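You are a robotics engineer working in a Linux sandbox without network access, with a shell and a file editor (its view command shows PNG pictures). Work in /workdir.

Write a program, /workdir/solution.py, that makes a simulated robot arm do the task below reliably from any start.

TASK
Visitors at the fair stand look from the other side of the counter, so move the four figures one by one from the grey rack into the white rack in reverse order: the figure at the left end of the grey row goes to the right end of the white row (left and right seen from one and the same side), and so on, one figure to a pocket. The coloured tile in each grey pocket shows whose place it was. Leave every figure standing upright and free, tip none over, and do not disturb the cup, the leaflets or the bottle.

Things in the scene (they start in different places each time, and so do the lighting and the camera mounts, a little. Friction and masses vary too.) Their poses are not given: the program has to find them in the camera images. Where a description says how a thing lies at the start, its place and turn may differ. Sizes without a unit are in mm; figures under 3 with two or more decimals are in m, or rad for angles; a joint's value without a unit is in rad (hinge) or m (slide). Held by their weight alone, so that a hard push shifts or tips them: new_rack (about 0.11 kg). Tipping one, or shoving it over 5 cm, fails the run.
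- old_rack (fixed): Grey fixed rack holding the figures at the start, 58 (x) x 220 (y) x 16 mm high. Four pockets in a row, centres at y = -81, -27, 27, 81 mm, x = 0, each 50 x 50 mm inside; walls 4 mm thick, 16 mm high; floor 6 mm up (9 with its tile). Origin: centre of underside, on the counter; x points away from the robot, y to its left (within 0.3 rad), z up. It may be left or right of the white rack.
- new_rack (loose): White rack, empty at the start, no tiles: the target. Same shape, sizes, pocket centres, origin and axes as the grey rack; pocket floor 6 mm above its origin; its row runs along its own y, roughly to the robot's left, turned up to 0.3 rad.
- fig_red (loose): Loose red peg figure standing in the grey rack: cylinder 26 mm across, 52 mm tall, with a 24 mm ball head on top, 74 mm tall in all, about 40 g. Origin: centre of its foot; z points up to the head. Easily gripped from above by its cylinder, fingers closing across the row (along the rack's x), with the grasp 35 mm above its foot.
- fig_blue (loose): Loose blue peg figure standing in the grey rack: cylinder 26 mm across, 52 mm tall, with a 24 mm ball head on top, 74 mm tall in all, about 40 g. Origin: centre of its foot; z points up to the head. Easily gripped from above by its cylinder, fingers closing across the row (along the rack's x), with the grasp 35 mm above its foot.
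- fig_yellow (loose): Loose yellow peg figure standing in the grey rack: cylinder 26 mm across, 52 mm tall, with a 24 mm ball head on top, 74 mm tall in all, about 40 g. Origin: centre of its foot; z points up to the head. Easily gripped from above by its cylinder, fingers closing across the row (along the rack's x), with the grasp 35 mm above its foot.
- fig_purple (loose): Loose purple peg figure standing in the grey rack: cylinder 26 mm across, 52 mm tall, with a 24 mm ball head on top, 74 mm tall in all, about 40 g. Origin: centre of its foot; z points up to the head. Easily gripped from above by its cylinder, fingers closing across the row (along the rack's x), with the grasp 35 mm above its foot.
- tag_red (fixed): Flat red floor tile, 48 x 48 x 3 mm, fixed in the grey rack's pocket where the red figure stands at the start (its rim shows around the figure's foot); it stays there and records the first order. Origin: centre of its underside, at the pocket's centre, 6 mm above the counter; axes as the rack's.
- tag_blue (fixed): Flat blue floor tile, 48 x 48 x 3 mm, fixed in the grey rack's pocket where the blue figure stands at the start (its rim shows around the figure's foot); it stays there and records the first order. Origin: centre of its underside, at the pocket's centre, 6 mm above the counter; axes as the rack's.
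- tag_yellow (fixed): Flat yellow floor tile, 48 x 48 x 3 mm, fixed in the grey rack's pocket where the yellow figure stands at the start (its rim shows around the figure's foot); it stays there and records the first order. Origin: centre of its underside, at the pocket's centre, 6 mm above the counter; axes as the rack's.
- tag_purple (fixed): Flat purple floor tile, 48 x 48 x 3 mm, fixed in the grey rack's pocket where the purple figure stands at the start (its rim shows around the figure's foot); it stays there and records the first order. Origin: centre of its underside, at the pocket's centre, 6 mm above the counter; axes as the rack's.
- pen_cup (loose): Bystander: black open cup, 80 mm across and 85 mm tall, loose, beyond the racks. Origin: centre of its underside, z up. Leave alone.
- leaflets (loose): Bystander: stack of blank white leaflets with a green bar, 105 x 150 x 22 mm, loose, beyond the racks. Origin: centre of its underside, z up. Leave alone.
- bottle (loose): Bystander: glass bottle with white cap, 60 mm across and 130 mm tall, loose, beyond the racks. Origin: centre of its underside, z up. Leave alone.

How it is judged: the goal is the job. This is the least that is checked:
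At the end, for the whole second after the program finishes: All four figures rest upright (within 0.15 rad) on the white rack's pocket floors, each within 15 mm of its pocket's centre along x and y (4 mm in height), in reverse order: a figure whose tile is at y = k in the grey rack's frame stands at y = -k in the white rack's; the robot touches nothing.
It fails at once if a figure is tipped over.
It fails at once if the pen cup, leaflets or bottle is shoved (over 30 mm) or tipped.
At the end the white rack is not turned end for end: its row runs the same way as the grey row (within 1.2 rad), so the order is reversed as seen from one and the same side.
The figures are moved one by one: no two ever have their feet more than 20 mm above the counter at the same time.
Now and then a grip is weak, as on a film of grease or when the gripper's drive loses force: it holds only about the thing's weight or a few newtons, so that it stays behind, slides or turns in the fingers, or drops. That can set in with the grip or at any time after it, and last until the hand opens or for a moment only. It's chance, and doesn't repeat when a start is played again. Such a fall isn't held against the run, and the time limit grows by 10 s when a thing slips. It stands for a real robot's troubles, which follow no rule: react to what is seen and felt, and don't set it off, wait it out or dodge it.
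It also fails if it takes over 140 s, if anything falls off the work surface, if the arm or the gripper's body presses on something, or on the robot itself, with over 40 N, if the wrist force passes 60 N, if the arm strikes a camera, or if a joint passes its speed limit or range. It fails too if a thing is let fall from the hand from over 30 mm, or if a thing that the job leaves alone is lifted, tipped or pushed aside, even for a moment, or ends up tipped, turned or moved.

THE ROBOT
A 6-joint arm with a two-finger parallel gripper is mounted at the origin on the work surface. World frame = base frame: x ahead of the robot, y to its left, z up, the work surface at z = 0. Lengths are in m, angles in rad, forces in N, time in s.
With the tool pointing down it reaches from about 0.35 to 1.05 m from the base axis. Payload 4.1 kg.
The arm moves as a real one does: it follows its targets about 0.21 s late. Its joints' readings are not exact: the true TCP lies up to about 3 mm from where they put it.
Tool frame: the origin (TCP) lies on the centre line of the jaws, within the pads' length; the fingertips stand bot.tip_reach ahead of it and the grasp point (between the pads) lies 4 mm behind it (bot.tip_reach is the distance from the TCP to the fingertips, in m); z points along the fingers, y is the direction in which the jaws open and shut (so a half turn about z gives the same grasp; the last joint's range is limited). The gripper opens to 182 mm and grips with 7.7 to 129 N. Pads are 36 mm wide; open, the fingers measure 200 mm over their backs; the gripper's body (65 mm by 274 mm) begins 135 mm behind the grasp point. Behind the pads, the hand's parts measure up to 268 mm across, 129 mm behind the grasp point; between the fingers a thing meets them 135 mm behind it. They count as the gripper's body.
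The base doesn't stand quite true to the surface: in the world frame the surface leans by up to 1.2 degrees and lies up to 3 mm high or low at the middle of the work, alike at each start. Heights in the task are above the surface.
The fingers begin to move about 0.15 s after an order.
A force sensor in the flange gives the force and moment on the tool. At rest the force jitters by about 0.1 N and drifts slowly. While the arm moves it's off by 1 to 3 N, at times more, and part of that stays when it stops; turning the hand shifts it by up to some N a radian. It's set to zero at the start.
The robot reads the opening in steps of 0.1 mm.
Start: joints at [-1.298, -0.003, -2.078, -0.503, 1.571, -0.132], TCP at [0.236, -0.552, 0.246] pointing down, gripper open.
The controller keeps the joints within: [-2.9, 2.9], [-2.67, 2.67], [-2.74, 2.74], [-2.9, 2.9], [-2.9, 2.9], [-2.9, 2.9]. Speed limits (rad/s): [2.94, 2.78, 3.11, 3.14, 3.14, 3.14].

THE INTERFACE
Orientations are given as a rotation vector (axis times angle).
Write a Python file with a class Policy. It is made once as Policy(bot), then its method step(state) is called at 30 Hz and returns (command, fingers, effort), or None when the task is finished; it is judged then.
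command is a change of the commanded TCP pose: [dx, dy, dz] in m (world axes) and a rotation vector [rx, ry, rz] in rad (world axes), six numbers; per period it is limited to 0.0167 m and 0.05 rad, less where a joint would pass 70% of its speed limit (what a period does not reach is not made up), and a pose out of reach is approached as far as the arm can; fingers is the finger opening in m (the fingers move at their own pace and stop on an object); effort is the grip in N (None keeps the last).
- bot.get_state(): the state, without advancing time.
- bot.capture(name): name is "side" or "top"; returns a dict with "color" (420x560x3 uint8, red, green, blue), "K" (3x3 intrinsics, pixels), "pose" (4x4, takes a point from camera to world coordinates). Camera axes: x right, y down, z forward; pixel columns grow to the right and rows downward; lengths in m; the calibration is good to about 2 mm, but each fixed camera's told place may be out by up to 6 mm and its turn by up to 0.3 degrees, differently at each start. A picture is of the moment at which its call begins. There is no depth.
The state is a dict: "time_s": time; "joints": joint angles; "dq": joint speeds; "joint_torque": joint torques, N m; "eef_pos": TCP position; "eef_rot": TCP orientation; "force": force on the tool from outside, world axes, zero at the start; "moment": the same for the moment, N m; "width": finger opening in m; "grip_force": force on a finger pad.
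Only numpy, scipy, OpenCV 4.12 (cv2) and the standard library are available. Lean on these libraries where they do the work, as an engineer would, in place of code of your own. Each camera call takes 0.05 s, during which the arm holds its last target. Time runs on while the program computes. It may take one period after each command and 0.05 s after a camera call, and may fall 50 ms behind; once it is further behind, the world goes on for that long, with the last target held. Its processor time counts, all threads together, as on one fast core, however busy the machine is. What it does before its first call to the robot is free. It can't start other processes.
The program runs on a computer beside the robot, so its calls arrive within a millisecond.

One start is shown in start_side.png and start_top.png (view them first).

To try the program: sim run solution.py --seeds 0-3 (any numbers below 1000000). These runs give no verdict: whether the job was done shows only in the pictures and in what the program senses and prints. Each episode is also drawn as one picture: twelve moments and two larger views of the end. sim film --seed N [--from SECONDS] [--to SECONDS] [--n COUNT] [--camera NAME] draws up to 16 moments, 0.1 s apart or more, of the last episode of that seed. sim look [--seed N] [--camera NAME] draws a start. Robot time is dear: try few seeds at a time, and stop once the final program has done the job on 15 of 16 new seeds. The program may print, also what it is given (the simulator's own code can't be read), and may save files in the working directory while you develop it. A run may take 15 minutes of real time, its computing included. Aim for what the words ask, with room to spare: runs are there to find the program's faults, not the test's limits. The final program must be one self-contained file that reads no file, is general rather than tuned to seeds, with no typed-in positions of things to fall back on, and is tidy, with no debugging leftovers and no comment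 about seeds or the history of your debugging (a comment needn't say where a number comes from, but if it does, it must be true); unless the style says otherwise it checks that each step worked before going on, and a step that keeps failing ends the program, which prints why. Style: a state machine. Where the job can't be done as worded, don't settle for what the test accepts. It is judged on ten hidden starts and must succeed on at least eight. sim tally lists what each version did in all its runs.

View /workdir/start_side.png

View /workdir/start_top.png

```bash
cd /workdir; ls -la; sim --help; sim run --help; sim look --help; nproc; python3 -V
```

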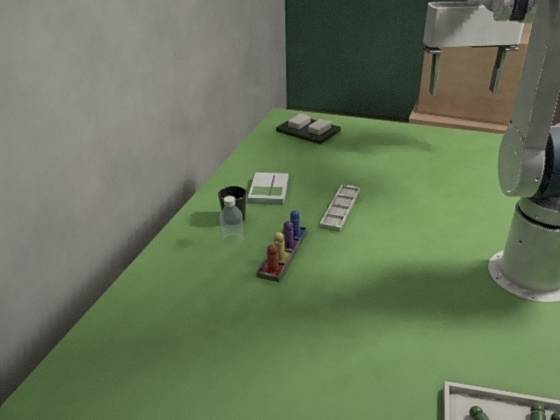

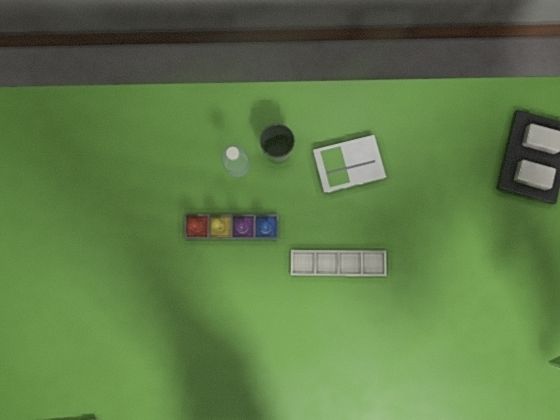

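```text
total 560
drwxr-xr-x  3 agent agent   4096 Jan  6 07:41 .
drwxr-xr-x 23 root  root    4096 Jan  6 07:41 ..
drwxr-xr-x  2 agent agent   4096 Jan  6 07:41 pics
-rw-r--r--  1 agent agent 280234 Jan  1  1970 start_side.png
-rw-r--r--  1 agent agent 277845 Jan  1  1970 start_top.png
usage: sim [-h] {run,look,film,tally} ...

positional arguments:
  {run,look,film,tally}

options:
  -h, --help            show this help message and exit
usage: sim run [-h] [--seeds SEEDS] [--film] program

positional arguments:
  program

options:
  -h, --help     show this help message and exit
  --seeds SEEDS
  --film
usage: sim look [-h] [--seed SEED] [--camera CAMERA]

options:
  -h, --help       show this help message and exit
  --seed SEED
  --camera CAMERA
4
Python 3.13.15
```

```bash
cd /workdir; mkdir -p data; cat > grab.py <<'E'
import numpy as np, pickle, time, os
class Policy:
    def __init__(s,bot):
        s.bot=bot
    def step(s,st):
        d={'st':st,'tip':s.bot.tip_reach}
        for n in ('top','side'):
            d[n]=[s.bot.capture(n) for _ in range(3)]
        i=len(os.listdir('data'))
        pickle.dump(d,open('data/g%d_%d.pkl'%(i,os.getpid()),'wb'))
        np.set_printoptions(precision=4,suppress=True)
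        print(i,st,s.bot.tip_reach,[a for a in dir(s.bot) if a[0]!='_'])
        for n in ('top','side'): print(d[n][0]['K'],d[n][0]['pose'])
        return None
E
time sim run grab.py --seeds 0-3; ls data pics; python3 -c "import cv2,scipy,matplotlib"
```

```text
seed 0: ran (1.6 s)
  peaks (forces smoothed over 0.04 s; joint_speed as a share of its limit): {'wrist_N': 0.02, 'joint_speed': 0.0}
  printed:
    3 {'time_s': 0.0, 'joints': array([-1.2975, -0.003 , -2.0784, -0.5032,  1.5708, -0.1315]), 'dq': array([ 0.002 , -0.0011, -0.004 , -0.0012, -0.0032,  0.    ]), 'joint_torque': array([ -0.1447, -39.5697,  37.3642,  -6.5003,  -0.0137,   0.0119]), 'eef_pos': array([ 0.2362, -0.551 ,  0.2458]), 'eef_rot': array([-2.6219,  1.729 ,  0.0017]), 'force': array([0., 0., 0.]), 'moment': array([-0.    , -0.0007,  0.0004]), 'grip_force': 0.0, 'width': 0.18212} 0.008 ['Unreachable', 'capture', 'get_state', 'tip_reach']
    [[505.4377   0.     277.811 ]
     [  0.     505.4377 204.7099]
     [  0.       0.       1.    ]] [[-0.0073 -0.9886  0.1504  0.4737]
     [-1.      0.0082  0.0053 -0.0345]
     [-0.0064 -0.1504 -0.9886  1.1714]
     [ 0.      0.      0.      1.    ]]
    [[546.4275   0.     279.6447]
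     [  0.     546.4275 210.3005]
     [  0.       0.       1.    ]] [[-0.9385 -0.2011  0.2807  0.2282]
     [-0.3451  0.5166 -0.7836  1.139 ]
     [ 0.0126 -0.8323 -0.5542  0.862 ]
     [ 0.      0.      0.      1.    ]]
seed 1: ran (1.6 s)
  peaks (forces smoothed over 0.04 s; joint_speed as a share of its limit): {'wrist_N': 0.02, 'joint_speed': 0.0}
  printed:
    1 {'time_s': 0.0, 'joints': array([-1.2975, -0.003 , -2.0784, -0.5032,  1.5708, -0.1315]), 'dq': array([-0.0006,  0.0007, -0.0034,  0.0002,  0.0043,  0.0034]), 'joint_torque': array([ -0.1382, -39.609 ,  37.379 ,  -6.4958,   0.0194,   0.0279]), 'eef_pos': array([ 0.2362, -0.551 ,  0.2458]), 'eef_rot': array([-2.6219,  1.729 ,  0.0017]), 'force': array([0., 0., 0.]), 'moment': array([0.0079, 0.0053, 0.003 ]), 'grip_force': 0.0, 'width': 0.18212} 0.008 ['Unreachable', 'capture', 'get_state', 'tip_reach']
    [[505.4377   0.     277.811 ]
     [  0.     505.4377 204.7099]
     [  0.       0.       1.    ]] [[-0.0199 -0.9871  0.1591  0.4562]
     [-0.9997  0.0216  0.0089 -0.0241]
     [-0.0122 -0.1589 -0.9872  1.1925]
     [ 0.      0.      0.      1.    ]]
    [[546.4275   0.     279.6447]
     [  0.     546.4275 210.3005]
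     [  0.       0.       1.    ]] [[-0.9471 -0.1618  0.277   0.2278]
     [-0.3201  0.5352 -0.7817  1.1532]
     [-0.0218 -0.8291 -0.5587  0.8765]
     [ 0.      0.      0.      1.    ]]
seed 2: ran (1.6 s)
  peaks (forces smoothed over 0.04 s; joint_speed as a share of its limit): {'wrist_N': 0.02, 'joint_speed': 0.0}
  printed:
    2 {'time_s': 0.0, 'joints': array([-1.2975, -0.003 , -2.0784, -0.5032,  1.5708, -0.1315]), 'dq': array([-0.0011, -0.0017,  0.0024,  0.0018,  0.0024, -0.0028]), 'joint_torque': array([ -0.1446, -39.6355,  37.363 ,  -6.5009,  -0.011 ,  -0.0217]), 'eef_pos': array([ 0.2362, -0.551 ,  0.2458]), 'eef_rot': array([-2.6219,  1.729 ,  0.0017]), 'force': array([0., 0., 0.]), 'moment': array([-0.0001,  0.0011,  0.0009]), 'grip_force': 0.0, 'width': 0.18212} 0.008 ['Unreachable', 'capture', 'get_state', 'tip_reach']
    [[505.4377   0.     277.811 ]
     [  0.     505.4377 204.7099]
     [  0.       0.       1.    ]] [[ 0.0144 -0.9879  0.1546  0.4676]
     [-0.9997 -0.0172 -0.0164 -0.0072]
     [ 0.0189 -0.1543 -0.9878  1.198 ]
     [ 0.      0.      0.      1.    ]]
    [[546.4275   0.     279.6447]
     [  0.     546.4275 210.3005]
     [  0.       0.       1.    ]] [[-0.9383 -0.1933  0.2868  0.224 ]
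     [-0.3458  0.5268 -0.7764  1.157 ]
     [-0.001  -0.8277 -0.5612  0.8983]
     [ 0.      0.      0.      1.    ]]
seed 3: ran (1.6 s)
  peaks (forces smoothed over 0.04 s; joint_speed as a share of its limit): {'wrist_N': 0.02, 'joint_speed': 0.0}
  printed:
    0 {'time_s': 0.0, 'joints': array([-1.2975, -0.003 , -2.0784, -0.5032,  1.5708, -0.1315]), 'dq': array([-0.0018,  0.002 ,  0.0003,  0.0025, -0.0008, -0.0019]), 'joint_torque': array([ -0.1697, -39.6799,  37.3563,  -6.4672,   0.0032,  -0.0044]), 'eef_pos': array([ 0.2362, -0.551 ,  0.2458]), 'eef_rot': array([-2.6219,  1.729 ,  0.0017]), 'force': array([0., 0., 0.]), 'moment': array([-0.0062,  0.001 ,  0.0047]), 'grip_force': 0.0, 'width': 0.18212} 0.008 ['Unreachable', 'capture', 'get_state', 'tip_reach']
    [[505.4377   0.     277.811 ]
     [  0.     505.4377 204.7099]
     [  0.       0.       1.    ]] [[ 0.0233 -0.9919  0.1245  0.4807]
     [-0.9996 -0.0211  0.0183 -0.024 ]
     [-0.0156 -0.1249 -0.9921  1.1988]
     [ 0.      0.      0.      1.    ]]
    [[546.4275   0.     279.6447]
     [  0.     546.4275 210.3005]
     [  0.       0.       1.    ]] [[-0.9415 -0.1844  0.2821  0.2078]
     [-0.337   0.501  -0.7971  1.1629]
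     [ 0.0056 -0.8456 -0.5338  0.8629]
     [ 0.      0.      0.      1.    ]]
4 run
data:
g0_866.pkl
g1_864.pkl
g2_863.pkl
g3_862.pkl

pics:

real	0m3.095s
user	0m0.029s
sys	0m0.000s
Traceback (most recent call last):
  File "<string>", line 1, in <module>
    import cv2,scipy,matplotlib
ModuleNotFoundError: No module named 'matplotlib'
```

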